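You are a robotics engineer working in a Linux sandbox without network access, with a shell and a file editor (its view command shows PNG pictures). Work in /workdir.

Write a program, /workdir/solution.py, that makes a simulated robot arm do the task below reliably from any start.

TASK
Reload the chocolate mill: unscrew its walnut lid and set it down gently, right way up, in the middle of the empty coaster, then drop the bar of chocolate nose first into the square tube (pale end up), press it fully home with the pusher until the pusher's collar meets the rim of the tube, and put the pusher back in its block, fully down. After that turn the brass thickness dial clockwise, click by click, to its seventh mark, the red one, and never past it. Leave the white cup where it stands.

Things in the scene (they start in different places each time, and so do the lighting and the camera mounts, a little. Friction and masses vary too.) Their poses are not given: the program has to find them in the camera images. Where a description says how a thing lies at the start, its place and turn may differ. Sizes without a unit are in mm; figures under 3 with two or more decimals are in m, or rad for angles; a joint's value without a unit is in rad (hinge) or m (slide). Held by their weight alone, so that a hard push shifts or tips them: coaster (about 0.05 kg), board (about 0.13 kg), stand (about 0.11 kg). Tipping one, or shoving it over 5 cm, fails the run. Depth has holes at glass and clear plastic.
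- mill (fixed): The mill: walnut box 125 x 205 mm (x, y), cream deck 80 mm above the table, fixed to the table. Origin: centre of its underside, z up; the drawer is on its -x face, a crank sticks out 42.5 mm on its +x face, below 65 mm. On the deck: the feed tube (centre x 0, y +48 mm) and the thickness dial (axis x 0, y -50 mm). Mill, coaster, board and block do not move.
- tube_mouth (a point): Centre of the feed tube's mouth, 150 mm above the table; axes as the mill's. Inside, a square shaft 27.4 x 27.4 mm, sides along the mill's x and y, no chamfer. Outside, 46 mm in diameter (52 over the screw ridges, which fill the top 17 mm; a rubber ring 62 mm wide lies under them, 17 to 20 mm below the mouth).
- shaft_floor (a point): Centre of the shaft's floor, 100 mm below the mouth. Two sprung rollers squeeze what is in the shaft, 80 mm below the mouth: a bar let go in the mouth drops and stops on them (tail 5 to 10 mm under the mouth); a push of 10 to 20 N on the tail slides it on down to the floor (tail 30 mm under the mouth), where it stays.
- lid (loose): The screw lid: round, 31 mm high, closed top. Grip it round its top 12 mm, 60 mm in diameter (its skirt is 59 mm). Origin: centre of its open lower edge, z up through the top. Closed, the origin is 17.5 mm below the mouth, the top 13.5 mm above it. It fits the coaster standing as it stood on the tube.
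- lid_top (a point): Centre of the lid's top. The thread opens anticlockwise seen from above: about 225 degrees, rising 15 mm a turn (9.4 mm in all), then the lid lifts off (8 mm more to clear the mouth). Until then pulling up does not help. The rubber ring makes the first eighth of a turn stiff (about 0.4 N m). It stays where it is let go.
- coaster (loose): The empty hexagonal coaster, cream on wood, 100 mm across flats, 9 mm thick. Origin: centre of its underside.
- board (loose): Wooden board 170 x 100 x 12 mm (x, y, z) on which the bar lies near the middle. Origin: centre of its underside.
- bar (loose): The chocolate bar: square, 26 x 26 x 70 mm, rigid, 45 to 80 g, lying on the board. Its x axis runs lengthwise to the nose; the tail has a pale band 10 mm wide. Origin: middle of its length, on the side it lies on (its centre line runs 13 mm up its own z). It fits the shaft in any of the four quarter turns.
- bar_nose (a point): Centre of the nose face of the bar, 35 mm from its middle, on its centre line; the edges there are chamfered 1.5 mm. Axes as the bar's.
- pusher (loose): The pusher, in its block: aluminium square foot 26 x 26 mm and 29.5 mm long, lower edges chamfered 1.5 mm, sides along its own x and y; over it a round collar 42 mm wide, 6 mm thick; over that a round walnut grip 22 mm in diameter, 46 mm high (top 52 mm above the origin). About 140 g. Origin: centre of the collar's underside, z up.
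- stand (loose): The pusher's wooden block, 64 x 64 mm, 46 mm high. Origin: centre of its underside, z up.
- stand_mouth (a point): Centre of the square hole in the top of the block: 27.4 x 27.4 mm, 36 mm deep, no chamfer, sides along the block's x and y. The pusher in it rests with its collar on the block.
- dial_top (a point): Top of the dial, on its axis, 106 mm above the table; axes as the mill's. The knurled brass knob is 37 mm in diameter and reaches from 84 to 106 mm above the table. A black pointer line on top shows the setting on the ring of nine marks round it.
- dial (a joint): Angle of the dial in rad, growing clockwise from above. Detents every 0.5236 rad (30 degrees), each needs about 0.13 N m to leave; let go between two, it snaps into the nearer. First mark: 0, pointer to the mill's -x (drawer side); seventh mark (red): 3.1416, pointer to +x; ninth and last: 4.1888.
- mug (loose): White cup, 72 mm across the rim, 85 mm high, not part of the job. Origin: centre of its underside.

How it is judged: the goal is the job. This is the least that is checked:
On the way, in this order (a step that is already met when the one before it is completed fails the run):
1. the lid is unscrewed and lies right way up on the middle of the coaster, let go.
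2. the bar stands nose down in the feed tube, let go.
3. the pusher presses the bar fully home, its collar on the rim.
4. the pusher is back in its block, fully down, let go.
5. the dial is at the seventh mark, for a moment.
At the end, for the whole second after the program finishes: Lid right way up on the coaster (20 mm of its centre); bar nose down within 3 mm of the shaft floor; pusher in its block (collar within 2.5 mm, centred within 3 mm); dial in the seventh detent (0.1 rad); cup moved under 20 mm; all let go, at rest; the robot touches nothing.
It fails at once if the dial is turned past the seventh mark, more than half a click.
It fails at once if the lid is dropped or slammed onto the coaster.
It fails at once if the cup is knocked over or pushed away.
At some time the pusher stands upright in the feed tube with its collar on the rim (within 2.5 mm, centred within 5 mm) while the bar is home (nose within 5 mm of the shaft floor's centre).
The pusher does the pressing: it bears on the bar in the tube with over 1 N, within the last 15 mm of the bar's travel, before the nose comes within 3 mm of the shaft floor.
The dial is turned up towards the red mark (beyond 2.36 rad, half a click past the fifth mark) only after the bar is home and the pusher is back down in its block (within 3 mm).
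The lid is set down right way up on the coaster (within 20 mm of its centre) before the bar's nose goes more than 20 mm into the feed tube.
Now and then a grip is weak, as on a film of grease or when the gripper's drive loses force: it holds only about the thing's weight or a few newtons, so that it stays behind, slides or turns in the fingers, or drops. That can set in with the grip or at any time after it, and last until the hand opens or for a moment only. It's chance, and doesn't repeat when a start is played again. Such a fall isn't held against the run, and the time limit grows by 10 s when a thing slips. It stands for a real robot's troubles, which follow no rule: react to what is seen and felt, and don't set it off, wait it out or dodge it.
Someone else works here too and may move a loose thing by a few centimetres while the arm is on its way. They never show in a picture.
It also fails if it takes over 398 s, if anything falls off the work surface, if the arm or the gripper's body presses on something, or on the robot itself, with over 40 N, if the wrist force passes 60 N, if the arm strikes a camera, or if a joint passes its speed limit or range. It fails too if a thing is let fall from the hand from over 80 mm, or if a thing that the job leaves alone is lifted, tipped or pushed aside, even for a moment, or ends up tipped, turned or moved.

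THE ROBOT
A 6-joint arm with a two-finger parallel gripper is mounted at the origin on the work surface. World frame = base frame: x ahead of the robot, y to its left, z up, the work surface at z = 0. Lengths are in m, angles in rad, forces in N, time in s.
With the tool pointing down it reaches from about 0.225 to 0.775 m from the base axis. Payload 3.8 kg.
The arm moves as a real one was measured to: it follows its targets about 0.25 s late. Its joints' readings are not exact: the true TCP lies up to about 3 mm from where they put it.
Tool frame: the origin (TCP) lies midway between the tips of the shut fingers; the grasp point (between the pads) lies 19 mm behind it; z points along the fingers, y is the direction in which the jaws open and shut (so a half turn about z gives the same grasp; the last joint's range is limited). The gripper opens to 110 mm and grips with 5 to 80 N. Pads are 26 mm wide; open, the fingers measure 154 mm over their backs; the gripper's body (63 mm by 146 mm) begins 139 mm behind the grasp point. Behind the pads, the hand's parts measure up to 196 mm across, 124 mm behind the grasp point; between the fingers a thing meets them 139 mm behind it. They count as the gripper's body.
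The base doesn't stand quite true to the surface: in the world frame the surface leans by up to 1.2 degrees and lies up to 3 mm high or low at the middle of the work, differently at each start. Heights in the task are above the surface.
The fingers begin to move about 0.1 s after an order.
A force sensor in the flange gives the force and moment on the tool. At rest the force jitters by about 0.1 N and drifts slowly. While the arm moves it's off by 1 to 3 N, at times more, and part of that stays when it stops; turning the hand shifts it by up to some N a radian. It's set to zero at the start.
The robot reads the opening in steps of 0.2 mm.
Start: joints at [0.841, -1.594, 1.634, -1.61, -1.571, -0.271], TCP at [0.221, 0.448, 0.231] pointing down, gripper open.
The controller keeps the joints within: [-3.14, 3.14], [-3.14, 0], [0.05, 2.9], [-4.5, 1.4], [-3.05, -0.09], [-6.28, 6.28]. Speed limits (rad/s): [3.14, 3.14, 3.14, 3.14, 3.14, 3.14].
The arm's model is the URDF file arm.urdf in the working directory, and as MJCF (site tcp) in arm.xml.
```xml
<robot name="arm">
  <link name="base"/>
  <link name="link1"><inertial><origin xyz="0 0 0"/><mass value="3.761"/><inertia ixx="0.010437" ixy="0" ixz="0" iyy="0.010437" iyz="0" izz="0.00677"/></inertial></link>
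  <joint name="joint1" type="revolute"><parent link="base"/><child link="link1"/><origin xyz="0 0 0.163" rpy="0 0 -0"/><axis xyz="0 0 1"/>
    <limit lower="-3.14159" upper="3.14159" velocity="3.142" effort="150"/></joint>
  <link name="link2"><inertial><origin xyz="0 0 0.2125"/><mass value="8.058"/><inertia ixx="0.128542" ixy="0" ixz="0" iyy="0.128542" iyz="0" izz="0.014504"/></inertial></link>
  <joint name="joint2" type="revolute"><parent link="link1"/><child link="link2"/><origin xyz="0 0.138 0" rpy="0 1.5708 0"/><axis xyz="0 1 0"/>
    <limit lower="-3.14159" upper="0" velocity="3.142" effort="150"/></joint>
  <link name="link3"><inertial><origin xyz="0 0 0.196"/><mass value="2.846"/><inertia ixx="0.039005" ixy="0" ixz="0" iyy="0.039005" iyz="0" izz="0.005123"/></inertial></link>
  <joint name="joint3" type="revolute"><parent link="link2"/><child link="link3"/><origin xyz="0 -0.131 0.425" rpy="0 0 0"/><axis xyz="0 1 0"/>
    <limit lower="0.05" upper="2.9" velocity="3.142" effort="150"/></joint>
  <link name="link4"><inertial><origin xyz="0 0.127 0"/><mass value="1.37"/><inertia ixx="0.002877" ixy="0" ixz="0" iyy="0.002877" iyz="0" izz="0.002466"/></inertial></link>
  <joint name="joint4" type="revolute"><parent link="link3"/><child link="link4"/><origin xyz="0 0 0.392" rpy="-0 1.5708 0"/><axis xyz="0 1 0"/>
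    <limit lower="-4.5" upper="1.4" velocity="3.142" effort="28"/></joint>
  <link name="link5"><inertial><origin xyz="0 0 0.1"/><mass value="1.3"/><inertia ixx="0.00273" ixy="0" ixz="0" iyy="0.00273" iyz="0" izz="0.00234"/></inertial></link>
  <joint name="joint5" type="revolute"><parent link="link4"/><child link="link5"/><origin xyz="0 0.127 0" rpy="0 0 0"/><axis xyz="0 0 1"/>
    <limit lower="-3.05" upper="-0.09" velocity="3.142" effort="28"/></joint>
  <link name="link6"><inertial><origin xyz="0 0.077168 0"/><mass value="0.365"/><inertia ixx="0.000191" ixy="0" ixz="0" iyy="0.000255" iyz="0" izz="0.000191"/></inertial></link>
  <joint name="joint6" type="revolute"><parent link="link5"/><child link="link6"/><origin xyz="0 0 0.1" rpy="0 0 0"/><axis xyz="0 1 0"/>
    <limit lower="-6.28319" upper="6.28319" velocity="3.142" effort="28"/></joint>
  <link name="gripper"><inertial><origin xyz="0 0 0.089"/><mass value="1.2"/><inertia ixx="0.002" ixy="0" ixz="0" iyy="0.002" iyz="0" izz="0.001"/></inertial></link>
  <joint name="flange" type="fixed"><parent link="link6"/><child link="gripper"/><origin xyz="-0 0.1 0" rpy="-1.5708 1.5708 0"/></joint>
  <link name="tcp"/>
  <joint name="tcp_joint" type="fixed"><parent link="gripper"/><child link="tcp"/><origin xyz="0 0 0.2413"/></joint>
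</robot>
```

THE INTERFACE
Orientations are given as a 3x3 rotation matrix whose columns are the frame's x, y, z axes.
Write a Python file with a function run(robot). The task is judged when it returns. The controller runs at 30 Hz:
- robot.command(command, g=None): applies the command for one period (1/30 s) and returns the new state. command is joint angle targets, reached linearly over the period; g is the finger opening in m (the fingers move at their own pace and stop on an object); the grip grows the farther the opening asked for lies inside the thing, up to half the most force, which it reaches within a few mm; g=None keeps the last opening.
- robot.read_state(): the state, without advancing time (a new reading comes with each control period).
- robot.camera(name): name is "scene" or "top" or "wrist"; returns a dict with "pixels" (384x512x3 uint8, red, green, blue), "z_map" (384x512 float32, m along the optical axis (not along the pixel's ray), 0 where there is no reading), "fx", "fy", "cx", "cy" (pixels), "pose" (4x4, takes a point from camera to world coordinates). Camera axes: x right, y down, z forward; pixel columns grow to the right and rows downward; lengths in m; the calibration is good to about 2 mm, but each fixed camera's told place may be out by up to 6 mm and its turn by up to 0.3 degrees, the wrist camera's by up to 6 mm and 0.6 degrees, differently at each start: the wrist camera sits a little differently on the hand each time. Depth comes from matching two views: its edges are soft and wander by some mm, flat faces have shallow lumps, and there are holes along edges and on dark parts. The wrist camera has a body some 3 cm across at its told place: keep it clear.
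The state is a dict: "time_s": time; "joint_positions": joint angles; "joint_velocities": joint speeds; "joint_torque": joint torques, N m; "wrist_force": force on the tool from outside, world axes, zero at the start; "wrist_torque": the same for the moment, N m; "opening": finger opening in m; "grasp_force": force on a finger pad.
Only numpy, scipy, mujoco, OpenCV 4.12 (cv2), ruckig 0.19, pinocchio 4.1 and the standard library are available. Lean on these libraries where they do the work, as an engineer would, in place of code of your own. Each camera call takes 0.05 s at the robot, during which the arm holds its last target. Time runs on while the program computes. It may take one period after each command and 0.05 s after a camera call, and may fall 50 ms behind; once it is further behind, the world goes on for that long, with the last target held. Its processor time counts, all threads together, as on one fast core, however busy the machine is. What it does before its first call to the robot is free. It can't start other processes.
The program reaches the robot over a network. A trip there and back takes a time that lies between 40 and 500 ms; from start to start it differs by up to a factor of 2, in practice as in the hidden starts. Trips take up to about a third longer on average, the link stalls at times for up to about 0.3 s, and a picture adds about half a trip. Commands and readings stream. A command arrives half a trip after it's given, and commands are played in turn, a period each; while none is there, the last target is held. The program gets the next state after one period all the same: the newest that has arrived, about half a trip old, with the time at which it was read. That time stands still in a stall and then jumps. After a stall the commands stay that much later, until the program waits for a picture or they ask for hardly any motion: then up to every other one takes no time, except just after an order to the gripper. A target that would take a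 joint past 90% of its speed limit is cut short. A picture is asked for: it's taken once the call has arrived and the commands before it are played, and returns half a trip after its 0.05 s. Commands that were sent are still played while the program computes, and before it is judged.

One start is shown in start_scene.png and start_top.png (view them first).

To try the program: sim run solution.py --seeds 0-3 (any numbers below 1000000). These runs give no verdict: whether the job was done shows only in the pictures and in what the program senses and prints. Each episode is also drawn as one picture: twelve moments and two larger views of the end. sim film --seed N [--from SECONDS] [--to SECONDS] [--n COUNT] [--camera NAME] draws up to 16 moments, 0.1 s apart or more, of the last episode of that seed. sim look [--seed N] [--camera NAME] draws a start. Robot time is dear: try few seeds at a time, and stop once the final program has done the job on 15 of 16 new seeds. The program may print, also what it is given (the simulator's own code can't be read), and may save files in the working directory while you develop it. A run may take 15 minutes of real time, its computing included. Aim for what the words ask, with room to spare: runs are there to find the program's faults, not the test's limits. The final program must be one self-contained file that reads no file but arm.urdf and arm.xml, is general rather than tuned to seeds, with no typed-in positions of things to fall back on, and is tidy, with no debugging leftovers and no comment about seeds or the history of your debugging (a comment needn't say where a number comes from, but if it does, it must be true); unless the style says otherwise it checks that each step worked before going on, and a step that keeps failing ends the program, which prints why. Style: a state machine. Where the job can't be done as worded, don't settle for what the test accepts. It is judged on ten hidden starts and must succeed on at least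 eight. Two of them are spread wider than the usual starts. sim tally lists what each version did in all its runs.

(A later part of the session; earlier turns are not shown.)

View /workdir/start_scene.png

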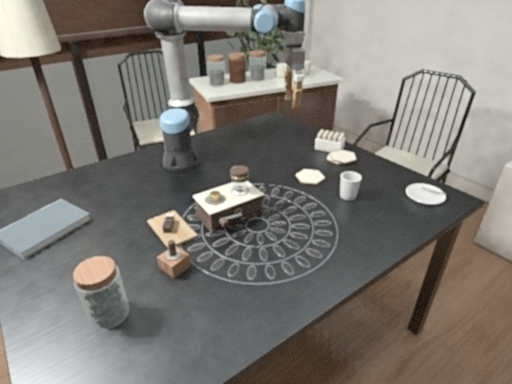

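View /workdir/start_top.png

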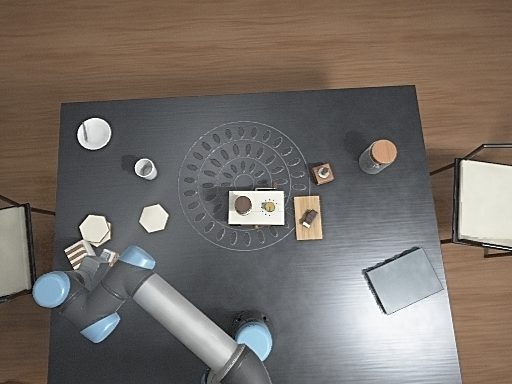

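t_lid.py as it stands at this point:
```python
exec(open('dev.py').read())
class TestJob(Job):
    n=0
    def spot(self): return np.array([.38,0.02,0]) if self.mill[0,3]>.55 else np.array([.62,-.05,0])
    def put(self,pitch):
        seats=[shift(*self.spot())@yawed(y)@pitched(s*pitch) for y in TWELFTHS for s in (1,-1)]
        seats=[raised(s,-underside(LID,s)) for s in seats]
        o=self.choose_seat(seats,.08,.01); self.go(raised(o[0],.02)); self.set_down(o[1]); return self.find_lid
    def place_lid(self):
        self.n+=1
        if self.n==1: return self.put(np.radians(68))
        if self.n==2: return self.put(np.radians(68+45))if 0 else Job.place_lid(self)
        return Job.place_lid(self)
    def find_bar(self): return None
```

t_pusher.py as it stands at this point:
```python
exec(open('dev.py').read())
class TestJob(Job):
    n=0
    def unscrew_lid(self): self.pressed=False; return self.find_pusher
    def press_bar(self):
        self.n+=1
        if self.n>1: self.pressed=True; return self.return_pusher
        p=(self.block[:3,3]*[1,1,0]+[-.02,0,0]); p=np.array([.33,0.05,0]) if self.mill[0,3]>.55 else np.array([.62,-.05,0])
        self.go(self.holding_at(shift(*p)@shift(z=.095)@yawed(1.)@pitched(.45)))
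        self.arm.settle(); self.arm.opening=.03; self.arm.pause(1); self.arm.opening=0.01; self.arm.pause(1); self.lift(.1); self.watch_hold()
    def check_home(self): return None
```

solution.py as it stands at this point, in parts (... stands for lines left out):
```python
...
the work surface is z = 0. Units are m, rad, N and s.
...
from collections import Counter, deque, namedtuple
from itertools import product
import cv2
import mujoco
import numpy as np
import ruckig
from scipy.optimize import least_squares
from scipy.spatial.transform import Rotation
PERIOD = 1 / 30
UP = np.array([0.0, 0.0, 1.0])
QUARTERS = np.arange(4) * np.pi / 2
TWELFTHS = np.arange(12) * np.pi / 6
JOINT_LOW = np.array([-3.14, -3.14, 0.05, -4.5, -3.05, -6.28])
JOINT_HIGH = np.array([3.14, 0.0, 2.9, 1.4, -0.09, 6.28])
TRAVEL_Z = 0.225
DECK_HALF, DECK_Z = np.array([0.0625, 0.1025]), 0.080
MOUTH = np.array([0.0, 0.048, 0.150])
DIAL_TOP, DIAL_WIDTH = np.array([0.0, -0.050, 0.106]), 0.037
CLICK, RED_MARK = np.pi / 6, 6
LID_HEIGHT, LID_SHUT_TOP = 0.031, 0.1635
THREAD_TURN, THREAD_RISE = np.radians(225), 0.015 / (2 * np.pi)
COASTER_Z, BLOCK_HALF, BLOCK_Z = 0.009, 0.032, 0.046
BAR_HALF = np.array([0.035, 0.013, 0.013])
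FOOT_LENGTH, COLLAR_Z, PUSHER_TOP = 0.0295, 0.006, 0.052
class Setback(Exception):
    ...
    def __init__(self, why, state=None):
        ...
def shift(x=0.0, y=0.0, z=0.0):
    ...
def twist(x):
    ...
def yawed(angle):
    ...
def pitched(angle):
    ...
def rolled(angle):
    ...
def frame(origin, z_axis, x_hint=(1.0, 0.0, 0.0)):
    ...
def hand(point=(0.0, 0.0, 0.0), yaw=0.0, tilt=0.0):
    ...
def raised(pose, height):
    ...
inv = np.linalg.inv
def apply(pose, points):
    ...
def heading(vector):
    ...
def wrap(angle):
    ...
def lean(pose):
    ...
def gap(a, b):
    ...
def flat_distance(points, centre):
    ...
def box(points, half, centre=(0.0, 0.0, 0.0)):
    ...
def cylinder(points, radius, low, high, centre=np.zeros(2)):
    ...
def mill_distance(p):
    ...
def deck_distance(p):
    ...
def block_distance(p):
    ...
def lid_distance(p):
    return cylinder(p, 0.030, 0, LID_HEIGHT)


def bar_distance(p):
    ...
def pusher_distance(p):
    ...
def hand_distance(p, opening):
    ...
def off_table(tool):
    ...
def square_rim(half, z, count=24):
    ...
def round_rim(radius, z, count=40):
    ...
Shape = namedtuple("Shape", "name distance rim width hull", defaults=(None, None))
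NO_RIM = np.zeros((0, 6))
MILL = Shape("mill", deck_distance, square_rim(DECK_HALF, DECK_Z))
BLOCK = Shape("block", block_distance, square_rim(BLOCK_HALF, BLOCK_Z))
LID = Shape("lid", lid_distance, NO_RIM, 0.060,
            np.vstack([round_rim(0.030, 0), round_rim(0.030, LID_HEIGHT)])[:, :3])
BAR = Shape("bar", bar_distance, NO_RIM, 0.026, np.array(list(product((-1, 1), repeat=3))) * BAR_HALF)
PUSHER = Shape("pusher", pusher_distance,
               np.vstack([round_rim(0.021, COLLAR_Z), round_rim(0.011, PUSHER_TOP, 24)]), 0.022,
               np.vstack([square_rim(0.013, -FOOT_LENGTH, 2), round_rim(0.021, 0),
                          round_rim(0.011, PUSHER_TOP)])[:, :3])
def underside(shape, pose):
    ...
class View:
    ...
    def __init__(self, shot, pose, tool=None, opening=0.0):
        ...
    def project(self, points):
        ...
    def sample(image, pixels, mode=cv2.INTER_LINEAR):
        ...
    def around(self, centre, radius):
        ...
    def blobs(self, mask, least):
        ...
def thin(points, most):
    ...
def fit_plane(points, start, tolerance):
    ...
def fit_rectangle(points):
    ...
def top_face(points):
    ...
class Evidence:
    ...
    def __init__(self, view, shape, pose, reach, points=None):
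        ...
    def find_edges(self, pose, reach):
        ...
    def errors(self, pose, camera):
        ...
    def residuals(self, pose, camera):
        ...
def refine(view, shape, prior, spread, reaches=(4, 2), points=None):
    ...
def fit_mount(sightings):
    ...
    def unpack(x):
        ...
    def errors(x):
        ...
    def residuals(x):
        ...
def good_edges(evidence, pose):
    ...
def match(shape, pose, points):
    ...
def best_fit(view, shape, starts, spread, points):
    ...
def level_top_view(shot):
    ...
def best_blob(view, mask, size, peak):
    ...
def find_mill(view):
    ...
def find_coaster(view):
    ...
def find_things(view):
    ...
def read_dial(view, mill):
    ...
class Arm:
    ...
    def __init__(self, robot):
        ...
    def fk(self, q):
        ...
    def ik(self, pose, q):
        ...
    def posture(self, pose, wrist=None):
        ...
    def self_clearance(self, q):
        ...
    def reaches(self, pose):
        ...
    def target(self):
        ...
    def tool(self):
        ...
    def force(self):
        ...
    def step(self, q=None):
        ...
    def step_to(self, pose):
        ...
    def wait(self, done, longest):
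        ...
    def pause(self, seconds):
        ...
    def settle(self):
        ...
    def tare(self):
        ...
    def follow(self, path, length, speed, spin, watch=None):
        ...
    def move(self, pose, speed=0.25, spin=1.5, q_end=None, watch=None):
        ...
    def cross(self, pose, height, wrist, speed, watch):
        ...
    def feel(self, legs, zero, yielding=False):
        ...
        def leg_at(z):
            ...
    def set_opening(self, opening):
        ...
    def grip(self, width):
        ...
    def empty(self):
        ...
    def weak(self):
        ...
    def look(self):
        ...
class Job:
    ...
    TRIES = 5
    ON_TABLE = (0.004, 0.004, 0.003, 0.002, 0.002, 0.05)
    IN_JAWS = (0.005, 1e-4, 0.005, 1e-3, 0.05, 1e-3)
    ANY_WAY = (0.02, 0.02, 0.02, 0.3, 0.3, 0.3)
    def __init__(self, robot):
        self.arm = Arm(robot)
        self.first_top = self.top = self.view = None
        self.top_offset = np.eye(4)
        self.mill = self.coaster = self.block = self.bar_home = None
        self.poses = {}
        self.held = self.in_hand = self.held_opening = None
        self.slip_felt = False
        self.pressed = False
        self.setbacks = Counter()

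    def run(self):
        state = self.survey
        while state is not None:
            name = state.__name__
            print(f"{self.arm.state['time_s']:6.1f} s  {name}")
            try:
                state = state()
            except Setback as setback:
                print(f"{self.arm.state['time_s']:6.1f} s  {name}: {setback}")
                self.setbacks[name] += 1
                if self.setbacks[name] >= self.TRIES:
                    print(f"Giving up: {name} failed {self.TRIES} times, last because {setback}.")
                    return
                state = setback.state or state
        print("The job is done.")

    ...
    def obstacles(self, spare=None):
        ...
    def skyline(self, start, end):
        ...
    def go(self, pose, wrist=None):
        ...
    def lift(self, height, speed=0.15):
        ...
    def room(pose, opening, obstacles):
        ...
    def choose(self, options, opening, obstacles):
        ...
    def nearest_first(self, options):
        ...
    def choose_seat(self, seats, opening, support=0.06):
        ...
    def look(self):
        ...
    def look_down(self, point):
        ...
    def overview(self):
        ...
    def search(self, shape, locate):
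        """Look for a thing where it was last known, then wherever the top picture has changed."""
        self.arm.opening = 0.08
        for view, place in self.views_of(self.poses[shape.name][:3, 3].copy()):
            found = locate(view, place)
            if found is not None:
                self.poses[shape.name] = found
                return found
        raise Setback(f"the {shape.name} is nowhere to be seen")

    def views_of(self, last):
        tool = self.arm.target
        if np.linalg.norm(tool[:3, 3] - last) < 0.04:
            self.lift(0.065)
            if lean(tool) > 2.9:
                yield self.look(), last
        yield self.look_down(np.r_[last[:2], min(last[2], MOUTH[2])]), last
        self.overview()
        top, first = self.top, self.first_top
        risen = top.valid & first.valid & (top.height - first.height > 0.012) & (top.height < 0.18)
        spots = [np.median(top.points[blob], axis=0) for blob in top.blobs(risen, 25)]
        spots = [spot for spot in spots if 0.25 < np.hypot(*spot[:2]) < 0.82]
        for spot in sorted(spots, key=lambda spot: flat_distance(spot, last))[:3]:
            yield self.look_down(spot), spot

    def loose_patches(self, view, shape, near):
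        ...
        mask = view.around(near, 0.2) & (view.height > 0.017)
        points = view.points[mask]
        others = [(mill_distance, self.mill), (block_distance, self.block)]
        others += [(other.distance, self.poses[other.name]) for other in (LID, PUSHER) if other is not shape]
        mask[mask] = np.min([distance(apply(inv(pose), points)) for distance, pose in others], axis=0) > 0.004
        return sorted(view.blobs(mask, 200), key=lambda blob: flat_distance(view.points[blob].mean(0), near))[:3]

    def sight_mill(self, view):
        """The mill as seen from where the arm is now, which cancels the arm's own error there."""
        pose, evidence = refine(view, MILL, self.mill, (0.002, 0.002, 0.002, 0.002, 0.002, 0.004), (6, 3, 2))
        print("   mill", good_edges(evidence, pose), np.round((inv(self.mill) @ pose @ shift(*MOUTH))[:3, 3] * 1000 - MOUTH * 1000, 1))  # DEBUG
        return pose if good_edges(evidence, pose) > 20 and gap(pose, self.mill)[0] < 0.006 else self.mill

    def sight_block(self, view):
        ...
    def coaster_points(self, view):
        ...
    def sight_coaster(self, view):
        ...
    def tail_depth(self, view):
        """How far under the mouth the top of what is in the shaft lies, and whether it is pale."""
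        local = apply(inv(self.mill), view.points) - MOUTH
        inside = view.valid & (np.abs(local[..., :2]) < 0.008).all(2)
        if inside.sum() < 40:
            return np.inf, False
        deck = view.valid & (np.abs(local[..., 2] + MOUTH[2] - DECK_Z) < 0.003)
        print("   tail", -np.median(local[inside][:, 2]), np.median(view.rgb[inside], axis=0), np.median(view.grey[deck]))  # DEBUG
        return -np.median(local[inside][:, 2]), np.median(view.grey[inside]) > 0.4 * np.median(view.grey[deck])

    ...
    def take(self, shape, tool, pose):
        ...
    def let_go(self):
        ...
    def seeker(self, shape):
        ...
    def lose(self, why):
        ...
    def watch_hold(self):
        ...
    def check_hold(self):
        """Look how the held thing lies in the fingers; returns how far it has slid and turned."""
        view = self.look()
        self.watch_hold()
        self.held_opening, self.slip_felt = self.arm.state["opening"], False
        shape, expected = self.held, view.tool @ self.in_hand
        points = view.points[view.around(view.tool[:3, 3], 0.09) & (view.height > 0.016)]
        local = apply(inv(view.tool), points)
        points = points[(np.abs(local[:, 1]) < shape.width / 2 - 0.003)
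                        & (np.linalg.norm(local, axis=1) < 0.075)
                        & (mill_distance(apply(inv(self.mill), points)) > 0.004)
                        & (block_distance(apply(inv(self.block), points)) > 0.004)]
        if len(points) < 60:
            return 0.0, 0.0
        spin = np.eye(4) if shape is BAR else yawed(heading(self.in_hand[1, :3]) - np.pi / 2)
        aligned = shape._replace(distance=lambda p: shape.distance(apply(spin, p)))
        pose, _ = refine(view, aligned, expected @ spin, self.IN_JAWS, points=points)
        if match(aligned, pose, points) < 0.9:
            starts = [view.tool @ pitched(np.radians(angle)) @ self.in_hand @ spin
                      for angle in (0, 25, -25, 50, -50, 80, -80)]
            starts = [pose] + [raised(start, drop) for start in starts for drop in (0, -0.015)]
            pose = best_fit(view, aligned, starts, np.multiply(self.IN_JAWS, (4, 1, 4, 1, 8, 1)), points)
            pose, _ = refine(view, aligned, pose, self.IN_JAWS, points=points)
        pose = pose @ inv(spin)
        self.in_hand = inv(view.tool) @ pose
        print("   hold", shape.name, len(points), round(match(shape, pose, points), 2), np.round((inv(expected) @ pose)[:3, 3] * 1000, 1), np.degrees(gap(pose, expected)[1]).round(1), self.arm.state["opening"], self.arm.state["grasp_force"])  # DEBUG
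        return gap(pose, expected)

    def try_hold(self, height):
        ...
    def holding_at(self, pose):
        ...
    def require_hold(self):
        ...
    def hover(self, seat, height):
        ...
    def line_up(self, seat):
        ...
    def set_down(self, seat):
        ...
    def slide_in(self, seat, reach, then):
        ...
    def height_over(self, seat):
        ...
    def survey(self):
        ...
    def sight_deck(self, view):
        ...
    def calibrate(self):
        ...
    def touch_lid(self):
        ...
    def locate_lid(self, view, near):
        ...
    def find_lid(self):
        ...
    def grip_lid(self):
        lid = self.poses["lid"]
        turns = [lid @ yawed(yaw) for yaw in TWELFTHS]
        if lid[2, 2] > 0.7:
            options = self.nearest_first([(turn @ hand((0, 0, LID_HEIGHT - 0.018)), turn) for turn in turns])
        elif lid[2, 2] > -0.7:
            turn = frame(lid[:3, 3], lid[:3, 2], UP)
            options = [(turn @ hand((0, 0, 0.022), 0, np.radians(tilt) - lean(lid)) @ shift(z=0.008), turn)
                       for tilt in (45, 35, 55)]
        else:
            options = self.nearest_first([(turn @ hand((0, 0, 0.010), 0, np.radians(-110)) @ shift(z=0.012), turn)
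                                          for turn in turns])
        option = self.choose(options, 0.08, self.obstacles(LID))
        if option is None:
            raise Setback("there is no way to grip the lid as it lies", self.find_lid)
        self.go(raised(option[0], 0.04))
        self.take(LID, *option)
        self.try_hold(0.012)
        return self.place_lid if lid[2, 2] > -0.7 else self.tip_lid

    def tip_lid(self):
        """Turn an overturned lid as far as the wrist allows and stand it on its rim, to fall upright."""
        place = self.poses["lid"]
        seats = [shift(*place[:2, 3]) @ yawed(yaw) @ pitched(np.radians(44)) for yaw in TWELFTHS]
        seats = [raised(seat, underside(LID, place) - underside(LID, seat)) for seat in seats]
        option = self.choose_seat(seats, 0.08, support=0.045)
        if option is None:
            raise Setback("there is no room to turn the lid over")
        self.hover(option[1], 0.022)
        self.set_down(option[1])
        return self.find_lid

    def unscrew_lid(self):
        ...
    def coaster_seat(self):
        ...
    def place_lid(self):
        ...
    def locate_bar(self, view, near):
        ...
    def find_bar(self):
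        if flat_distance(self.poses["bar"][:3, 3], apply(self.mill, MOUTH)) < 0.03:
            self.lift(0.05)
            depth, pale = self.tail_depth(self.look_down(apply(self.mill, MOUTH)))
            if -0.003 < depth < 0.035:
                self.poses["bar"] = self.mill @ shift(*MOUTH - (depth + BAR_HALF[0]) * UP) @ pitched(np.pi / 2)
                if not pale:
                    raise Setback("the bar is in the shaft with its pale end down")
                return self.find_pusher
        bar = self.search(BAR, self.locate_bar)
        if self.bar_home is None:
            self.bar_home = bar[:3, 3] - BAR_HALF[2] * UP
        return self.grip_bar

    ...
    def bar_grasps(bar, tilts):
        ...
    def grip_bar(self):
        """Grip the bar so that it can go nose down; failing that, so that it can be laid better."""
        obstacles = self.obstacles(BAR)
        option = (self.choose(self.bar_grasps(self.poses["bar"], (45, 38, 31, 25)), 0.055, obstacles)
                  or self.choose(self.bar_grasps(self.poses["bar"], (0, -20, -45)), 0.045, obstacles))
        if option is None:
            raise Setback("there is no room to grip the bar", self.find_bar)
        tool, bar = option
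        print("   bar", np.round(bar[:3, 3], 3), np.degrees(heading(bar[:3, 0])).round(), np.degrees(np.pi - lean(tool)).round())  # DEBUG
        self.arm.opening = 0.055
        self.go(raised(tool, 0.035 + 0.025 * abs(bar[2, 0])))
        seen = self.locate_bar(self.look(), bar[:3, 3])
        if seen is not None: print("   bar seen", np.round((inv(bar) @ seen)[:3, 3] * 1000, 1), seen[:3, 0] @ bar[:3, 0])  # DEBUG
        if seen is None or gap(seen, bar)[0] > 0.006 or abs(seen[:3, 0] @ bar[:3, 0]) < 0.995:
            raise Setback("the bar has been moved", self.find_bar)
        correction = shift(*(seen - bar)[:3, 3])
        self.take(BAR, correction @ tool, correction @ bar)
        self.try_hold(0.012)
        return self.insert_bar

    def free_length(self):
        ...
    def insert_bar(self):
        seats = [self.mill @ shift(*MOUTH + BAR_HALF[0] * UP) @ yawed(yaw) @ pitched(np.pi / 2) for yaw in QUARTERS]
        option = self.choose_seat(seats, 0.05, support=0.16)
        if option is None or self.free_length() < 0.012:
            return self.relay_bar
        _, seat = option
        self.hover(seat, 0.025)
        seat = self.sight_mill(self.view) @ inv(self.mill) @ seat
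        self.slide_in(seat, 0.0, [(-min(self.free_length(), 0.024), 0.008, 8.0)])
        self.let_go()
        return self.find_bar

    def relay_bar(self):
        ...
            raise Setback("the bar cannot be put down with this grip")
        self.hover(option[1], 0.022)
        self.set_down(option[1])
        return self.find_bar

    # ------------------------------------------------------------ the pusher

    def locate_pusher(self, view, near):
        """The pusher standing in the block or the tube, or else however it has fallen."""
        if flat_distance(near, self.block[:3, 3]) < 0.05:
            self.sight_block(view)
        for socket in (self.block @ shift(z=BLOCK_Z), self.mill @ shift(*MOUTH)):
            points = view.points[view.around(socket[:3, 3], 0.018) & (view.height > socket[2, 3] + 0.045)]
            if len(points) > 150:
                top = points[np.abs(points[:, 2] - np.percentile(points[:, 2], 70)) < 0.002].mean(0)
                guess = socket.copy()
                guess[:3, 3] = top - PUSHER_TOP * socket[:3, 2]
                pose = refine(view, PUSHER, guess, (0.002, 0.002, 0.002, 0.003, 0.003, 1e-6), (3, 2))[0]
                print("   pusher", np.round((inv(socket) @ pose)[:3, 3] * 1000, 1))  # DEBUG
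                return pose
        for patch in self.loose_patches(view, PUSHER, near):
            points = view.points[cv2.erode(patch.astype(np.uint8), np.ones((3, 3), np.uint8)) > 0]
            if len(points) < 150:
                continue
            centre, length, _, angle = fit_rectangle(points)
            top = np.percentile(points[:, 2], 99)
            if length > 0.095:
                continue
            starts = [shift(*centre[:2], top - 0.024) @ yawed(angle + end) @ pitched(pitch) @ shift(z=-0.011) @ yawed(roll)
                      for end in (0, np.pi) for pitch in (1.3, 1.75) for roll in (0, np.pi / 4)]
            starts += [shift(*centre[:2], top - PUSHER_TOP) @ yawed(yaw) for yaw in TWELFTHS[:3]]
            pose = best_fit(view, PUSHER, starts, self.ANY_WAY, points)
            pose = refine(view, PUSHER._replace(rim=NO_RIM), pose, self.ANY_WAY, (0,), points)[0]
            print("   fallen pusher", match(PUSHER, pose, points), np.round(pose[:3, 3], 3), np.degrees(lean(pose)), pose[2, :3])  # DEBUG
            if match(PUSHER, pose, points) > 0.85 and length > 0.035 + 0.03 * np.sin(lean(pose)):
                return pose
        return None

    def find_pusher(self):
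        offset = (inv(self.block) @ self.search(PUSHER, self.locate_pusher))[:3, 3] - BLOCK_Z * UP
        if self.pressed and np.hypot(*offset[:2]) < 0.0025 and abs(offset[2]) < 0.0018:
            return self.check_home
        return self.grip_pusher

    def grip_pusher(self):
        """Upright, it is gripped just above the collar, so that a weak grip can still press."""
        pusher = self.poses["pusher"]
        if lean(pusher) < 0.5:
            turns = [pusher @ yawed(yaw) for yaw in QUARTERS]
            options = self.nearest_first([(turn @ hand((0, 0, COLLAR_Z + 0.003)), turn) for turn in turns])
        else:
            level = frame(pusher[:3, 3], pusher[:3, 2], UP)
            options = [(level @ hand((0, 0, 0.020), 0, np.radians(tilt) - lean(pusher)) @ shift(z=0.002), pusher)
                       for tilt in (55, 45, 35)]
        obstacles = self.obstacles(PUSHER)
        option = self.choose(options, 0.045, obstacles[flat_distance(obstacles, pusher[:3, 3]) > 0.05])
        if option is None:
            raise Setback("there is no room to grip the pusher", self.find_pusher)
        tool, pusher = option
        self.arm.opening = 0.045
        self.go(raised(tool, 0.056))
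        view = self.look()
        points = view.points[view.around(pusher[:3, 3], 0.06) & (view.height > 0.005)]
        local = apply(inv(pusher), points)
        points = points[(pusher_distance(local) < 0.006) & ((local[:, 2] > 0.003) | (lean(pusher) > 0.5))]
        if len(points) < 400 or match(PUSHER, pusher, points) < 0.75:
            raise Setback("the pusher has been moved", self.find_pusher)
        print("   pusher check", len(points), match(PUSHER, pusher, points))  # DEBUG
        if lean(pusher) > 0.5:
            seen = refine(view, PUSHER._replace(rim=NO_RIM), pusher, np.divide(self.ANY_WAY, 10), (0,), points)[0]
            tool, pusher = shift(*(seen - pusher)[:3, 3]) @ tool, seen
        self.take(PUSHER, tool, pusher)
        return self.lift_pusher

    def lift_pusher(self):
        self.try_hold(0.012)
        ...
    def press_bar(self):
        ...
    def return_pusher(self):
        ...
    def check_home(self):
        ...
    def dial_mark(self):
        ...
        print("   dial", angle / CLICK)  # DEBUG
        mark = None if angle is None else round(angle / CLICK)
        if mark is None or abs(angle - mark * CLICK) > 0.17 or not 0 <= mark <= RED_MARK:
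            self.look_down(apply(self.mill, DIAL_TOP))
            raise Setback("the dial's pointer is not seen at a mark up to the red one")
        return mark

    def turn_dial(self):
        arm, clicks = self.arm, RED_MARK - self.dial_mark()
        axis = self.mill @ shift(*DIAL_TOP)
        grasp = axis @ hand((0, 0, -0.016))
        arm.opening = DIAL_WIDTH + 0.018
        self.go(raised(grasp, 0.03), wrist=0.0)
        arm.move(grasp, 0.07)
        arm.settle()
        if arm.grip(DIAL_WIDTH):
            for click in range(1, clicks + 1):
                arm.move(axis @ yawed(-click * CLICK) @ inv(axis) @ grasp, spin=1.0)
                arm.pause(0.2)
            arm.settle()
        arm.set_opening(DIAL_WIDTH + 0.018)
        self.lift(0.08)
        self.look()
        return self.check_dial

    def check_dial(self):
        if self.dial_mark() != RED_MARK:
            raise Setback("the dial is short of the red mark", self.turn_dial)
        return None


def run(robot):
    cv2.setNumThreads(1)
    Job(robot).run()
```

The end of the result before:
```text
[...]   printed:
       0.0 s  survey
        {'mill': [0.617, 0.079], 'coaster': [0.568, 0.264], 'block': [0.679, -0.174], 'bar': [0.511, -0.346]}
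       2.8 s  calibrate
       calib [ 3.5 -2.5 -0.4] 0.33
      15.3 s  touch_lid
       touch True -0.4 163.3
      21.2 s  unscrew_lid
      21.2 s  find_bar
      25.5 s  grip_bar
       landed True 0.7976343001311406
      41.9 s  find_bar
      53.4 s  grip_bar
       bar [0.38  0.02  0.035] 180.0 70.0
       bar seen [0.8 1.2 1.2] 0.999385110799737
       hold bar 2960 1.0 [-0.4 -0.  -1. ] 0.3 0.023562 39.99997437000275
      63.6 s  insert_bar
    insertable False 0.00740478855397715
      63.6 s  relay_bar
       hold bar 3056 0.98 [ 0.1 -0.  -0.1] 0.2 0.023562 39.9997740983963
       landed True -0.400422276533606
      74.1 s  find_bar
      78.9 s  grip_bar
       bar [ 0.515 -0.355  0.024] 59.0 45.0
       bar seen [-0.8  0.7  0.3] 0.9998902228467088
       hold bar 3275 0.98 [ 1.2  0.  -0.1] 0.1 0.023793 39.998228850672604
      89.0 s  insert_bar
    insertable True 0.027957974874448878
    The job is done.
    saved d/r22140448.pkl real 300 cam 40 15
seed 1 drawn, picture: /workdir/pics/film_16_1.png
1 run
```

```bash
cd /workdir; python - <<'E'
exec(open('off.py').read())
ps,l=load('d/r22096956.pkl');sheet(ps[5:],3)
p=ps[-1];v=view(p,l);arm.told_mount=p['tm'];ih=p['in_hand']
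for pit in (44,48):
  for yaw in TWELFTHS:
    s=shift(.38,.02)@yawed(yaw)@pitched(np.radians(pit));s=raised(s,-underside(LID,s));T=s@inv(ih);q=arm.posture(T)
    print(pit,round(np.degrees(yaw)),T[2,2].round(2),T[2,3].round(3),apply(T,np.array([-.072,0,-.22]))[2].round(3),off_table(T),q,None if q is None else arm.self_clearance(q))
L=apply(inv(v.tool@ih),v.points[v.valid]);L=L[(np.hypot(L[:,0],L[:,1])<.034)&(abs(L[:,2]-.015)<.025)&(abs(L[:,1])<.01)]
v=view(ps[-2],l);P=v.points[v.valid&(v.height>.005)&(v.height<.04)&v.around(np.array([.38,.02]),.08)];c=fit_rectangle(P)[0];r=flat_distance(P,c)
print([(round(a*1000),np.median(P[(r>=a)&(r<a+.002),2]).round(4)) for a in np.arange(0,.031,.002)])
E
```

View /workdir/m.png

```text
44 0 0.9 0.039 -0.19 False None None
44 30 0.9 0.039 -0.19 False None None
44 60 0.9 0.039 -0.19 False None None
44 90 0.9 0.039 -0.19 False None None
44 120 0.9 0.039 -0.19 False None None
44 150 0.9 0.039 -0.19 False None None
44 180 0.9 0.039 -0.19 False None None
44 210 0.9 0.039 -0.19 False None None
44 240 0.9 0.039 -0.19 False None None
44 270 0.9 0.039 -0.19 False None None
44 300 0.9 0.039 -0.19 False None None
44 330 0.9 0.039 -0.19 False None None
48 0 0.93 0.04 -0.191 False None None
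48 30 0.93 0.04 -0.191 False None None
48 60 0.93 0.04 -0.191 False None None
48 90 0.93 0.04 -0.191 False None None
48 120 0.93 0.04 -0.191 False None None
48 150 0.93 0.04 -0.191 False None None
48 180 0.93 0.04 -0.191 False None None
48 210 0.93 0.04 -0.191 False None None
48 240 0.93 0.04 -0.191 False None None
48 270 0.93 0.04 -0.191 False None None
48 300 0.93 0.04 -0.191 False None None
48 330 0.93 0.04 -0.191 False None None
[(0, np.float64(0.0133)), (2, np.float64(0.0127)), (4, np.float64(0.0128)), (6, np.float64(0.0129)), (8, np.float64(0.0129)), (10, np.float64(0.0129)), (12, np.float64(0.0129)), (14, np.float64(0.013)), (16, np.float64(0.0131)), (18, np.float64(0.0134)), (20, np.float64(0.0137)), (22, np.float64(0.0133)), (24, np.float64(0.0135)), (26, np.float64(0.0154)), (28, np.float64(0.0247)), (30, np.float64(0.0287))]
```

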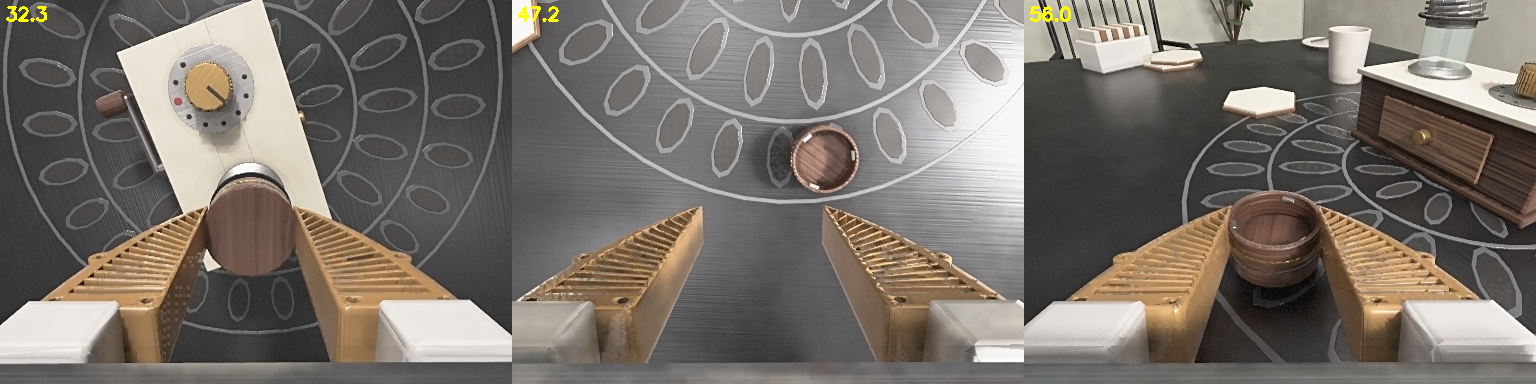

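```bash
cd /workdir; python - <<'E'
exec(open('ed.py').read())
rep('pitched(np.radians(44))','pitched(np.radians(-44))')
rep('    return cylinder(p, 0.030, 0, LID_HEIGHT)','    return np.maximum(cylinder(p, 0.030, 0, LID_HEIGHT), -cylinder(p, 0.027, -0.01, 0.018))')
rep('''        option = (self.choose(self.bar_grasps(self.poses["bar"], (45, 38, 31, 25)), 0.055, obstacles)
                  or self.choose(self.bar_grasps(self.poses["bar"], (0, -20, -45)), 0.045, obstacles))''','''        makeshift = sorted(self.bar_grasps(self.poses["bar"], (0, -20, -45)), key=lambda grasp: grasp[0][2, 2])
        option = (self.choose(self.bar_grasps(self.poses["bar"], (45, 38, 31, 25)), 0.055, obstacles)
                  or self.choose(makeshift, 0.045, obstacles))''')
rep('''        self.arm.opening = 0.055
''','''        self.arm.opening = opening
''')
rep('''        option = (self.choose(self.bar_grasps(self.poses["bar"], (45, 38, 31, 25)), 0.055, obstacles)
                  or self.choose(makeshift, 0.045, obstacles))
        if option is None:
''','''        fitting = self.bar_grasps(self.poses["bar"], (45, 38, 31, 25))
        for grasps, opening in ((fitting, 0.055), (fitting, 0.038), (makeshift, 0.038)):
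            option = self.choose(grasps, opening, obstacles)
            if option:
                break
        else:
''')
save()
E
cat > t_side.py <<'E'
exec(open('t_lid.py').read())
Base=TestJob
class TestJob(Base):
    stage=0
    def tip_lid(self):
        self.stage+=1
        return self.put(np.radians(91)) if self.stage==1 else Job.tip_lid(self)
E
(sim run t_lid.py --seeds 3 > o1.txt; sim run t_side.py --seeds 2 > o2.txt) ; cat o1.txt o2.txt
```

```text
seed 3: ran (94.07 s, 0.42 s of it while the program computed)
  peaks (forces smoothed over 0.04 s; joint_speed as a share of its limit): {'wrist_N': 12.06, 'joint_speed': 0.47}; upsets: ['coaster was moved 25 mm at 5.3 s']
  printed:
       0.0 s  survey
        {'mill': [0.586, 0.015], 'coaster': [0.48, 0.247], 'block': [0.676, -0.231], 'bar': [0.57, -0.358]}
       2.7 s  calibrate
       calib [-0.9  0.6  0.1] 0.4
      14.6 s  touch_lid
       touch True -1.5 163.4
      20.6 s  unscrew_lid
       hold lid 6880 0.99 [-0.5  0.  -0.1] 0.2 0.056595 40.37186319910688
      32.9 s  place_lid
       landed True -0.16893243040754652
      43.6 s  find_lid
      47.9 s  grip_lid
       hold lid 6987 0.95 [ 0.1  0.  -0.4] 0.3 0.055902 39.999784076244396
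      56.1 s  tip_lid
       hold lid 6656 0.95 [-0. -0.  0.] 0.7 0.055902 40.00017933536583
       landed True -0.520932644106329
      66.3 s  find_lid
      71.1 s  grip_lid
       hold lid 6917 0.99 [-1.2 -0.  -0.1] 0.1 0.056595 39.99989993259078
      77.9 s  place_lid
       hold lid 6865 0.99 [ 0.2 -0.  -0.1] 0.1 0.056595 39.99990270865965
       hold lid 7043 0.97 [-0.2  0.  -0. ] 0.2 0.056595 39.99994328667526
       landed True -0.41384599351585066
      90.4 s  find_lid
       lid [-0.9  1.2  8.9] 0.0021518137555160666
      92.5 s  find_bar
    The job is done.
    saved d/r22164928.pkl real 205 cam 22 14
seed 3 drawn, picture: /workdir/pics/film_17_3.png
1 run
seed 2: ran (96.65 s, 0.23 s of it while the program computed)
  peaks (forces smoothed over 0.04 s; joint_speed as a share of its limit): {'wrist_N': 12.83, 'joint_speed': 0.47}; upsets: ['coaster was moved 19 mm at 82.3 s']
  printed:
       0.0 s  survey
        {'mill': [0.62, 0.015], 'coaster': [0.361, 0.34], 'block': [0.623, -0.191], 'bar': [0.467, -0.333]}
       2.8 s  calibrate
       calib [-1.  -4.4 -0.5] 0.4
      14.7 s  touch_lid
       touch True 2.4 163.3
      20.0 s  unscrew_lid
       hold lid 6613 0.99 [-0.5  0.  -0. ] 0.3 0.056595 40.359422585897846
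      32.4 s  place_lid
       landed True -0.13804137435526054
      42.9 s  find_lid
      47.3 s  grip_lid
       hold lid 6781 0.96 [ 0.8  0.  -0.4] 0.2 0.055902 39.99837194362044
      55.6 s  tip_lid
       landed True -0.4004978132258821
      63.8 s  find_lid
       lid on side 0.9700189753320683 1.5998097245817477
      70.8 s  grip_lid
       hold lid 6033 0.98 [ 0.2  0.  -1.2] 1.4 0.056595 39.99988784633388
      79.5 s  place_lid
       hold lid 5895 0.98 [-0.2  0.  -0.1] 0.3 0.056595 39.99965210841765
       hold lid 5961 0.97 [ 0.1 -0.  -0. ] 0.5 0.056595 39.99962816717016
       landed True 0.1350733557358777
      91.3 s  find_lid
       lid [ 0.4 -1.6  8.9] 0.0026971177530670286
      95.0 s  find_bar
    The job is done.
    saved d/r22186385.pkl real 206 cam 24 14
seed 2 drawn, picture: /workdir/pics/film_18_2.png
1 run
```

```bash
cd /workdir; python - <<'E'
exec(open('ed.py').read())
# state machine bounds
rep('    TRIES = 5\n','    TRIES, VISITS = 5, 10\n')
rep('        self.setbacks = Counter()\n','')
between('        state = self.survey\n','        print("The job is done.")','''        state, visits, setbacks = self.survey, Counter(), Counter()
        while state is not None:
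            name = state.__name__
            visits[name] += 1
            if visits[name] > self.VISITS:
                print(f"Giving up: back at {name} {self.VISITS} times without getting further.")
                return
            print(f"{self.arm.state['time_s']:6.1f} s  {name}")
            try:
                state = state()
            except Setback as setback:
                print(f"{self.arm.state['time_s']:6.1f} s  {name}: {setback}")
                setbacks[name] += 1
                if setbacks[name] >= self.TRIES:
                    print(f"Giving up: {name} failed {self.TRIES} times, last because {setback}.")
                    return
                state = setback.state or state
''')
rep('''        if option is None or self.free_length() < 0.012:
            return self.relay_bar''','''        if option is None or self.free_length() < 0.012:
            raise Setback("the bar cannot go in with this grip", self.relay_bar)''')
rep('''        if option is None:
            return self.return_pusher''','''        if option is None:
            raise Setback("the pusher cannot go in with this grip", self.return_pusher)''')
rep('''        self.arm.opening = 0.08
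        for view''','''        for view''')
rep('''        if np.linalg.norm(tool[:3, 3] - last) < 0.04:
            self.lift(0.065)
            if lean(tool) > 2.9:
                yield self.look(), last
''','''        close = np.linalg.norm(tool[:3, 3] - last) < 0.05
        if close:
            self.lift(0.065)
        self.arm.opening = 0.08
        if close and lean(tool) > 2.9:
            yield self.look(), last
''')
rep('np.median(view.grey[inside]) > 0.4 * np.median(view.grey[deck])','np.median(view.grey[inside]) > 0.5 * np.median(view.grey[deck])')
rep('''                if not pale:''','''                if not pale and depth < 0.015:''')
# generic last look before a grasp
rep('''    def sight_mill(''','''    def loose_points(self, view, shape, near):
        """The points of those patches, without their blurred borders."""
        cores = (cv2.erode(patch.astype(np.uint8), np.ones((3, 3), np.uint8)) > 0
                 for patch in self.loose_patches(view, shape, near))
        return [view.points[core] for core in cores if core.sum() > 150]

    def confirm(self, shape, pose):
        """A last look before gripping: the thing's points, if it still lies at `pose`."""
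        for points in self.loose_points(self.look(), shape, pose[:3, 3]):
            print("   confirm", len(points), match(shape, pose, points))  # DEBUG
            if match(shape, pose, points) > 0.75:
                return points
        raise Setback(f"the {shape.name} has been moved", self.seeker(shape))

    def sight_mill(''')
rep('''        self.go(raised(option[0], 0.04))
        self.take(LID, *option)''','''        self.go(raised(option[0], 0.045))
        self.confirm(LID, lid)
        self.take(LID, *option)''')
between('    def locate_pusher','    def grip_pusher','''    def locate_pusher(self, view, near):
        """The pusher standing in the block or the tube, or else however it has fallen."""
        if flat_distance(near, self.block[:3, 3]) < 0.08:
            self.sight_block(view)
        for points in self.loose_points(view, PUSHER, near):
            centre, length, _, angle = fit_rectangle(points)
            top = np.percentile(points[:, 2], 98)
            socket = self.socket_at(centre, 0.015)
            if socket is not None:
                guess = socket.copy()
                guess[:3, 3] = points[points[:, 2] > top - 0.003].mean(0) - PUSHER_TOP * socket[:3, 2]
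                pose = refine(view, PUSHER, guess, (0.002, 0.002, 0.002, 0.003, 0.003, 1e-6), (3, 2))[0]
                print("   pusher", np.round((inv(socket) @ pose)[:3, 3] * 1000, 1), len(points), match(PUSHER, pose, points))  # DEBUG
                if match(PUSHER, pose, points) > 0.75:
                    return pose
            if length > 0.095:
                continue
            middle = shift(*centre[:2], top - 0.024)
            starts = [middle @ yawed(angle + end) @ pitched(pitch) @ shift(z=-0.011) @ yawed(roll)
                      for end in (0, np.pi) for pitch in (1.3, 1.75) for roll in (0, np.pi / 4)]
            starts.append(shift(*points[points[:, 2] > top - 0.003].mean(0) - PUSHER_TOP * UP))
            pose = best_fit(view, PUSHER, starts, self.ANY_WAY, points)
            pose = refine(view, PUSHER._replace(rim=NO_RIM), pose, self.ANY_WAY, (0,), points)[0]
            print("   fallen pusher", match(PUSHER, pose, points), np.round(pose[:3, 3], 3), np.degrees(lean(pose)), pose[2, :3])  # DEBUG
            if match(PUSHER, pose, points) > 0.8 and length > 0.03 + 0.035 * np.sin(lean(pose)):
                return pose
        return None

    def socket_at(self, point, within):
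        """The mouth of the block or the tube, if the point is over one."""
        mouths = (self.block @ shift(z=BLOCK_Z), self.mill @ shift(*MOUTH))
        return next((mouth for mouth in mouths if flat_distance(point, mouth[:3, 3]) < within), None)

    def sight_foot(self, pusher):
        """Look under the collar of a pusher that stands free, for the way its foot is turned."""
        slanted = [(hand(pusher[:3, 3] + 0.075 * UP, yaw, np.radians(50)),) for yaw in TWELFTHS]
        option = self.choose(self.nearest_first(slanted), 0.08, self.obstacles(PUSHER))
        if option is None:
            raise Setback("there is no room to look at the pusher's foot")
        self.go(option[0])
        view = self.look()
        local = apply(inv(pusher), view.points[view.around(pusher[:3, 3], 0.04)])
        foot = local[cylinder(local, 0.020, 0.003 - FOOT_LENGTH, -0.003) < 0]
        if len(foot) < 50:
            raise Setback("the pusher's foot does not show")
        yaws = np.radians(np.arange(0, 90, 0.5))
        misfits = [np.minimum(np.abs(pusher_distance(apply(yawed(-yaw), foot))), 0.003).mean() for yaw in yaws]
        print("   foot", len(foot), min(misfits), np.degrees(heading((pusher @ yawed(yaws[np.argmin(misfits)]))[:3, 0])) % 90)  # DEBUG
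        return pusher @ yawed(yaws[np.argmin(misfits)])

    def find_pusher(self):
        pusher = self.search(PUSHER, self.locate_pusher)
        offset = (inv(self.block) @ pusher)[:3, 3] - BLOCK_Z * UP
        if self.pressed and np.hypot(*offset[:2]) < 0.0025 and abs(offset[2]) < 0.0018:
            return self.check_home
        socket = self.socket_at(pusher[:3, 3], 0.003)
        seated = socket is not None and pusher[2, 3] < socket[2, 3] + FOOT_LENGTH - 0.003
        if seated:
            self.poses["pusher"] = frame(pusher[:3, 3], pusher[:3, 2], socket[:3, 0])
        elif lean(pusher) < 0.5:
            self.poses["pusher"] = self.sight_foot(pusher)
        return self.grip_pusher

''')
between('''        view = self.look()
        points = view.points[view.around(pusher[:3, 3], 0.06)''','            tool, pusher = shift(','''        points = self.confirm(PUSHER, pusher)
        if lean(pusher) > 0.5:
            seen = refine(self.view, PUSHER._replace(rim=NO_RIM), pusher, np.divide(self.ANY_WAY, 10), (0,), points)[0]
''')
between('    def turn_dial','        arm.set_opening(DIAL_WIDTH + 0.018)\n        self.lift','''    def turn_dial(self):
        """Turn click by click; the last click is measured out from a fresh look at the pointer."""
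        arm, clicks = self.arm, RED_MARK - self.dial_mark()
        axis = self.mill @ shift(*DIAL_TOP)
        grasp = axis @ hand((0, 0, -0.016))

        def turn_to(angle):
            arm.move(axis @ yawed(-angle) @ inv(axis) @ grasp, spin=1.0)
            arm.pause(0.2)

        arm.opening = DIAL_WIDTH + 0.018
        self.go(raised(grasp, 0.03), wrist=-1.0)
        arm.move(grasp, 0.07)
        arm.settle()
        if clicks and arm.grip(DIAL_WIDTH):
            for click in range(1, clicks):
                turn_to(click * CLICK)
            angle = read_dial(self.look(), self.mill)
            print("   dial before last", angle / CLICK)  # DEBUG
            if angle is not None:
                turn_to((clicks - 1) * CLICK + np.clip(RED_MARK * CLICK - angle, 0, 1.2 * CLICK))
                arm.settle()
''')
save()
E
cat > plan_test.py <<'E'
exec(open('solution.py').read())
import pickle,sys
np.set_printoptions(suppress=True,precision=3,linewidth=200)
tm=pickle.load(open('d/r22186385.pkl','rb'))[0][0]['tm']
class R:
    q=np.array([0.841,-1.594,1.634,-1.61,-1.571,-0.271]);t=0
    def st(s): return dict(joint_positions=s.q,wrist_force=np.zeros(3),time_s=s.t,opening=.023,grasp_force=40)
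    def read_state(s): return s.st()
    def camera(s,n): return dict(pose=np.eye(4))
    def command(s,q,g): s.log.append(np.array(q)); s.q=np.array(q); s.t+=1/30; return s.st()
class Top: pass
rng=np.random.default_rng(0);res=Counter()
for k in range(250):
    r=R();r.log=[];j=Job(r);a=j.arm;a.told_mount=tm
    j.mill=shift(rng.uniform(.38,.70),rng.uniform(-.1,.12))@yawed(rng.uniform(-.6,.6))
    bar=shift(rng.uniform(.30,.63),rng.uniform(-.42,-.15),.025)@yawed(rng.uniform(-np.pi,np.pi))
    j.block=shift(rng.uniform(.48,.72),rng.uniform(-.36,-.14))@yawed(rng.uniform(0,1.5))
    if mill_distance(apply(inv(j.mill),bar[None,:3,3]))<.07 or mill_distance(apply(inv(j.mill),j.block[None,:3,3]))<.06 or gap(bar,j.block)[0]<.12: continue
    g=np.mgrid[-1:1:30j,-1:1:30j].reshape(2,-1).T
    P=np.vstack([apply(j.mill,np.c_[g*DECK_HALF,0*g[:,0]+.08]),apply(j.mill,np.c_[g[::5]*.022+MOUTH[:2],0*g[::5,0]+.163]),apply(j.block,np.c_[g[::5]*.032,0*g[::5,0]+.046]),apply(j.block,np.c_[g[::20]*.01,0*g[::20,0]+.098]),np.c_[g[::3]*.04+(.62,-.51),0*g[::3,0]+.15]])
    j.top=Top();j.top.points=P;j.top.height=P[:,2];j.top.valid=P[:,2]>0
    j.poses={'bar':bar};info=(k,j.mill[:2,3],bar[:2,3],round(np.degrees(heading(bar[:3,0]))))
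    try:
        j.look=lambda:None
        j.look_down(bar[:3,3]);ob=j.obstacles()
        o=j.choose(j.bar_grasps(bar,(45,38,31,25)),.055,ob)
        if o is None: res['relay']+=1; continue
        tilt=round(np.degrees(np.pi-lean(o[0])));j.go(raised(o[0],.035));a.move(o[0]);j.held,j.in_hand,j.held_opening=BAR,inv(o[0])@o[1],.023;a.opening=.014;j.lift(.012);n0=len(r.log)
        s=j.choose_seat([j.mill@shift(*MOUTH+.035*UP)@yawed(y)@pitched(np.pi/2) for y in QUARTERS],.05,.16)
        if s is None: res['noinsert']+=1;print('noinsert',tilt,info);continue
        j.go(raised(s[0],.025));a.move(raised(s[0],-.024));j.held=None;j.lift(.05);j.look_down(apply(j.mill,MOUTH));j.look_down(j.block[:3,3]+.046*UP)
        Q=np.array(r.log);cl=min(a.self_clearance(q) for q in Q[::3]);v=abs(np.diff(Q,axis=0)).max()*30
        rm=min(j.room(a.fk(q),.055,ob) for q in Q[::3])
        res[tilt]+=1
        if cl<.015 or v>2.3 or rm<.004: print('warn',tilt,round(cl,3),round(v,2),round(rm,3),info)
    except Setback as e: res[str(e)]+=1;print(e,info)
print(res)
E
time python plan_test.py
```

```bash
cd /workdir; cat > t_pusher.py <<'E'
exec(open('dev.py').read())
class TestJob(Job):
    n=0
    def unscrew_lid(self): return self.find_pusher
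    def press_bar(self):
        self.n+=1
        p=np.array([.38,0.02,0]) if self.mill[0,3]>.55 else np.array([.62,-.05,0])
        if self.n==1:
            seat=shift(*p)@shift(z=FOOT_LENGTH)@yawed(.5); self.hover(seat,.02); self.set_down(seat); print('true yaw',np.degrees(.5)); return self.find_pusher
        if self.n==2:
            self.go(self.holding_at(shift(*p)@shift(z=.075)@yawed(1.)@rolled(.35)@pitched(.45)))
            self.arm.settle(); self.arm.opening=.03; self.arm.pause(1); self.arm.opening=0.01; self.arm.pause(1); self.lift(.1); self.watch_hold()
        self.pressed=True; return self.return_pusher
    def check_home(self): return None
E
sim run t_pusher.py --seeds 3
```

```text
a pose is out of reach (26, array([0.41 , 0.027]), array([ 0.567, -0.288]), 176)
a pose is out of reach (30, array([0.618, 0.087]), array([ 0.532, -0.198]), 173)
a pose is out of reach (47, array([0.434, 0.027]), array([ 0.522, -0.215]), -140)
a pose is out of reach (77, array([0.653, 0.043]), array([ 0.549, -0.302]), 174)
a pose is out of reach (81, array([0.506, 0.074]), array([ 0.541, -0.267]), 172)
a pose is out of reach (92, array([ 0.671, -0.011]), array([ 0.595, -0.359]), -168)
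warn 25 0.046 1.48 0.003 (99, array([ 0.407, -0.001]), array([ 0.474, -0.19 ]), -115)
a pose is out of reach (113, array([0.41 , 0.114]), array([ 0.539, -0.268]), -155)
a pose is out of reach (202, array([0.406, 0.072]), array([ 0.326, -0.156]), -140)
a pose is out of reach (224, array([0.666, 0.078]), array([ 0.601, -0.31 ]), 149)
a pose is out of reach (242, array([0.564, 0.105]), array([ 0.622, -0.297]), 126)
Counter({45: 99, 31: 19, 38: 17, 25: 10, 'a pose is out of reach': 10, 'relay': 9})

real	1m55.416s
user	1m55.511s
sys	0m0.300s
```

```text
seed 3: ran (79.81 s, 1.82 s of it while the program computed)
  peaks (forces smoothed over 0.04 s; joint_speed as a share of its limit): {'wrist_N': 14.54, 'joint_speed': 0.47}; upsets: ['coaster was moved 25 mm at 5.3 s']
  printed:
       0.0 s  survey
        {'mill': [0.586, 0.015], 'coaster': [0.48, 0.247], 'block': [0.676, -0.231], 'bar': [0.57, -0.358]}
       2.7 s  calibrate
       calib [-1.1  0.7  0.1] 0.42
      14.4 s  touch_lid
       touch True -1.5 163.4
      20.5 s  unscrew_lid
      20.5 s  find_pusher
       block 90 0.97 0.063 0.063 [ 677.2 -228.6   -0.9] 81.5
       pusher [ 0.  -0.2  0.2] 1734 0.9561707035755479
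      24.2 s  grip_pusher
       confirm 1683 0.9845513963161022
      29.2 s  lift_pusher
       hold pusher 1814 0.97 [-0.   0.  -0.3] 0.6 0.019173 39.99981345830747
      33.2 s  press_bar
       hold pusher 1834 0.97 [0.4 0.  0.1] 0.5 0.019173 39.99994847592461
       landed True 0.17358505014689746
    true yaw 28.64788975654116
      42.7 s  find_pusher
       fallen pusher 0.9884428223844283 [0.379 0.02  0.03 ] 0.7623354178976645 [-0.00049526  0.01329565  0.99991149]
       foot 149 0.001273973531372495 27.996916798622074
      49.0 s  grip_pusher
       confirm 1722 0.983739837398374
      55.5 s  lift_pusher
       hold pusher 1751 0.98 [ 0.1  0.  -0.2] 0.3 0.01848 33.3842192121665
      59.5 s  press_bar
      65.5 s  press_bar: the pusher slipped out of the hand
      65.5 s  find_pusher
       fallen pusher 0.9907722195240408 [0.403 0.053 0.022] 102.34519198763797 [-0.00835963  0.97684147 -0.21380096]
      69.2 s  grip_pusher
      69.2 s  grip_pusher: there is no room to grip the pusher
      69.2 s  find_pusher
       fallen pusher 0.9895596913300045 [0.403 0.053 0.022] 102.11651035653114 [-0.01837154  0.97755018 -0.20990031]
      71.0 s  grip_pusher
      71.0 s  grip_pusher: there is no room to grip the pusher
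      71.0 s  find_pusher
       fallen pusher 0.9958904109589041 [0.404 0.053 0.022] 102.43180810734023 [ 0.02754353  0.97616441 -0.2152775 ]
      73.5 s  grip_pusher
      73.5 s  grip_pusher: there is no room to grip the pusher
      73.5 s  find_pusher
       fallen pusher 0.9945155393053017 [0.404 0.053 0.022] 102.23222659122028 [ 0.00897768  0.97725564 -0.21187452]
      75.6 s  grip_pusher
      75.6 s  grip_pusher: there is no room to grip the pusher
      75.6 s  find_pusher
       fallen pusher 0.99496336996337 [0.404 0.053 0.022] 102.12819667526252 [-0.97767577 -0.00286149 -0.21009973]
      78.1 s  grip_pusher
      78.1 s  grip_pusher: there is no room to grip the pusher
    Giving up: grip_pusher failed 5 times, last because there is no room to grip the pusher.
    saved d/r22227581.pkl real 193 cam 29 18
seed 3 drawn, picture: /workdir/pics/film_19_3.png
1 run
```

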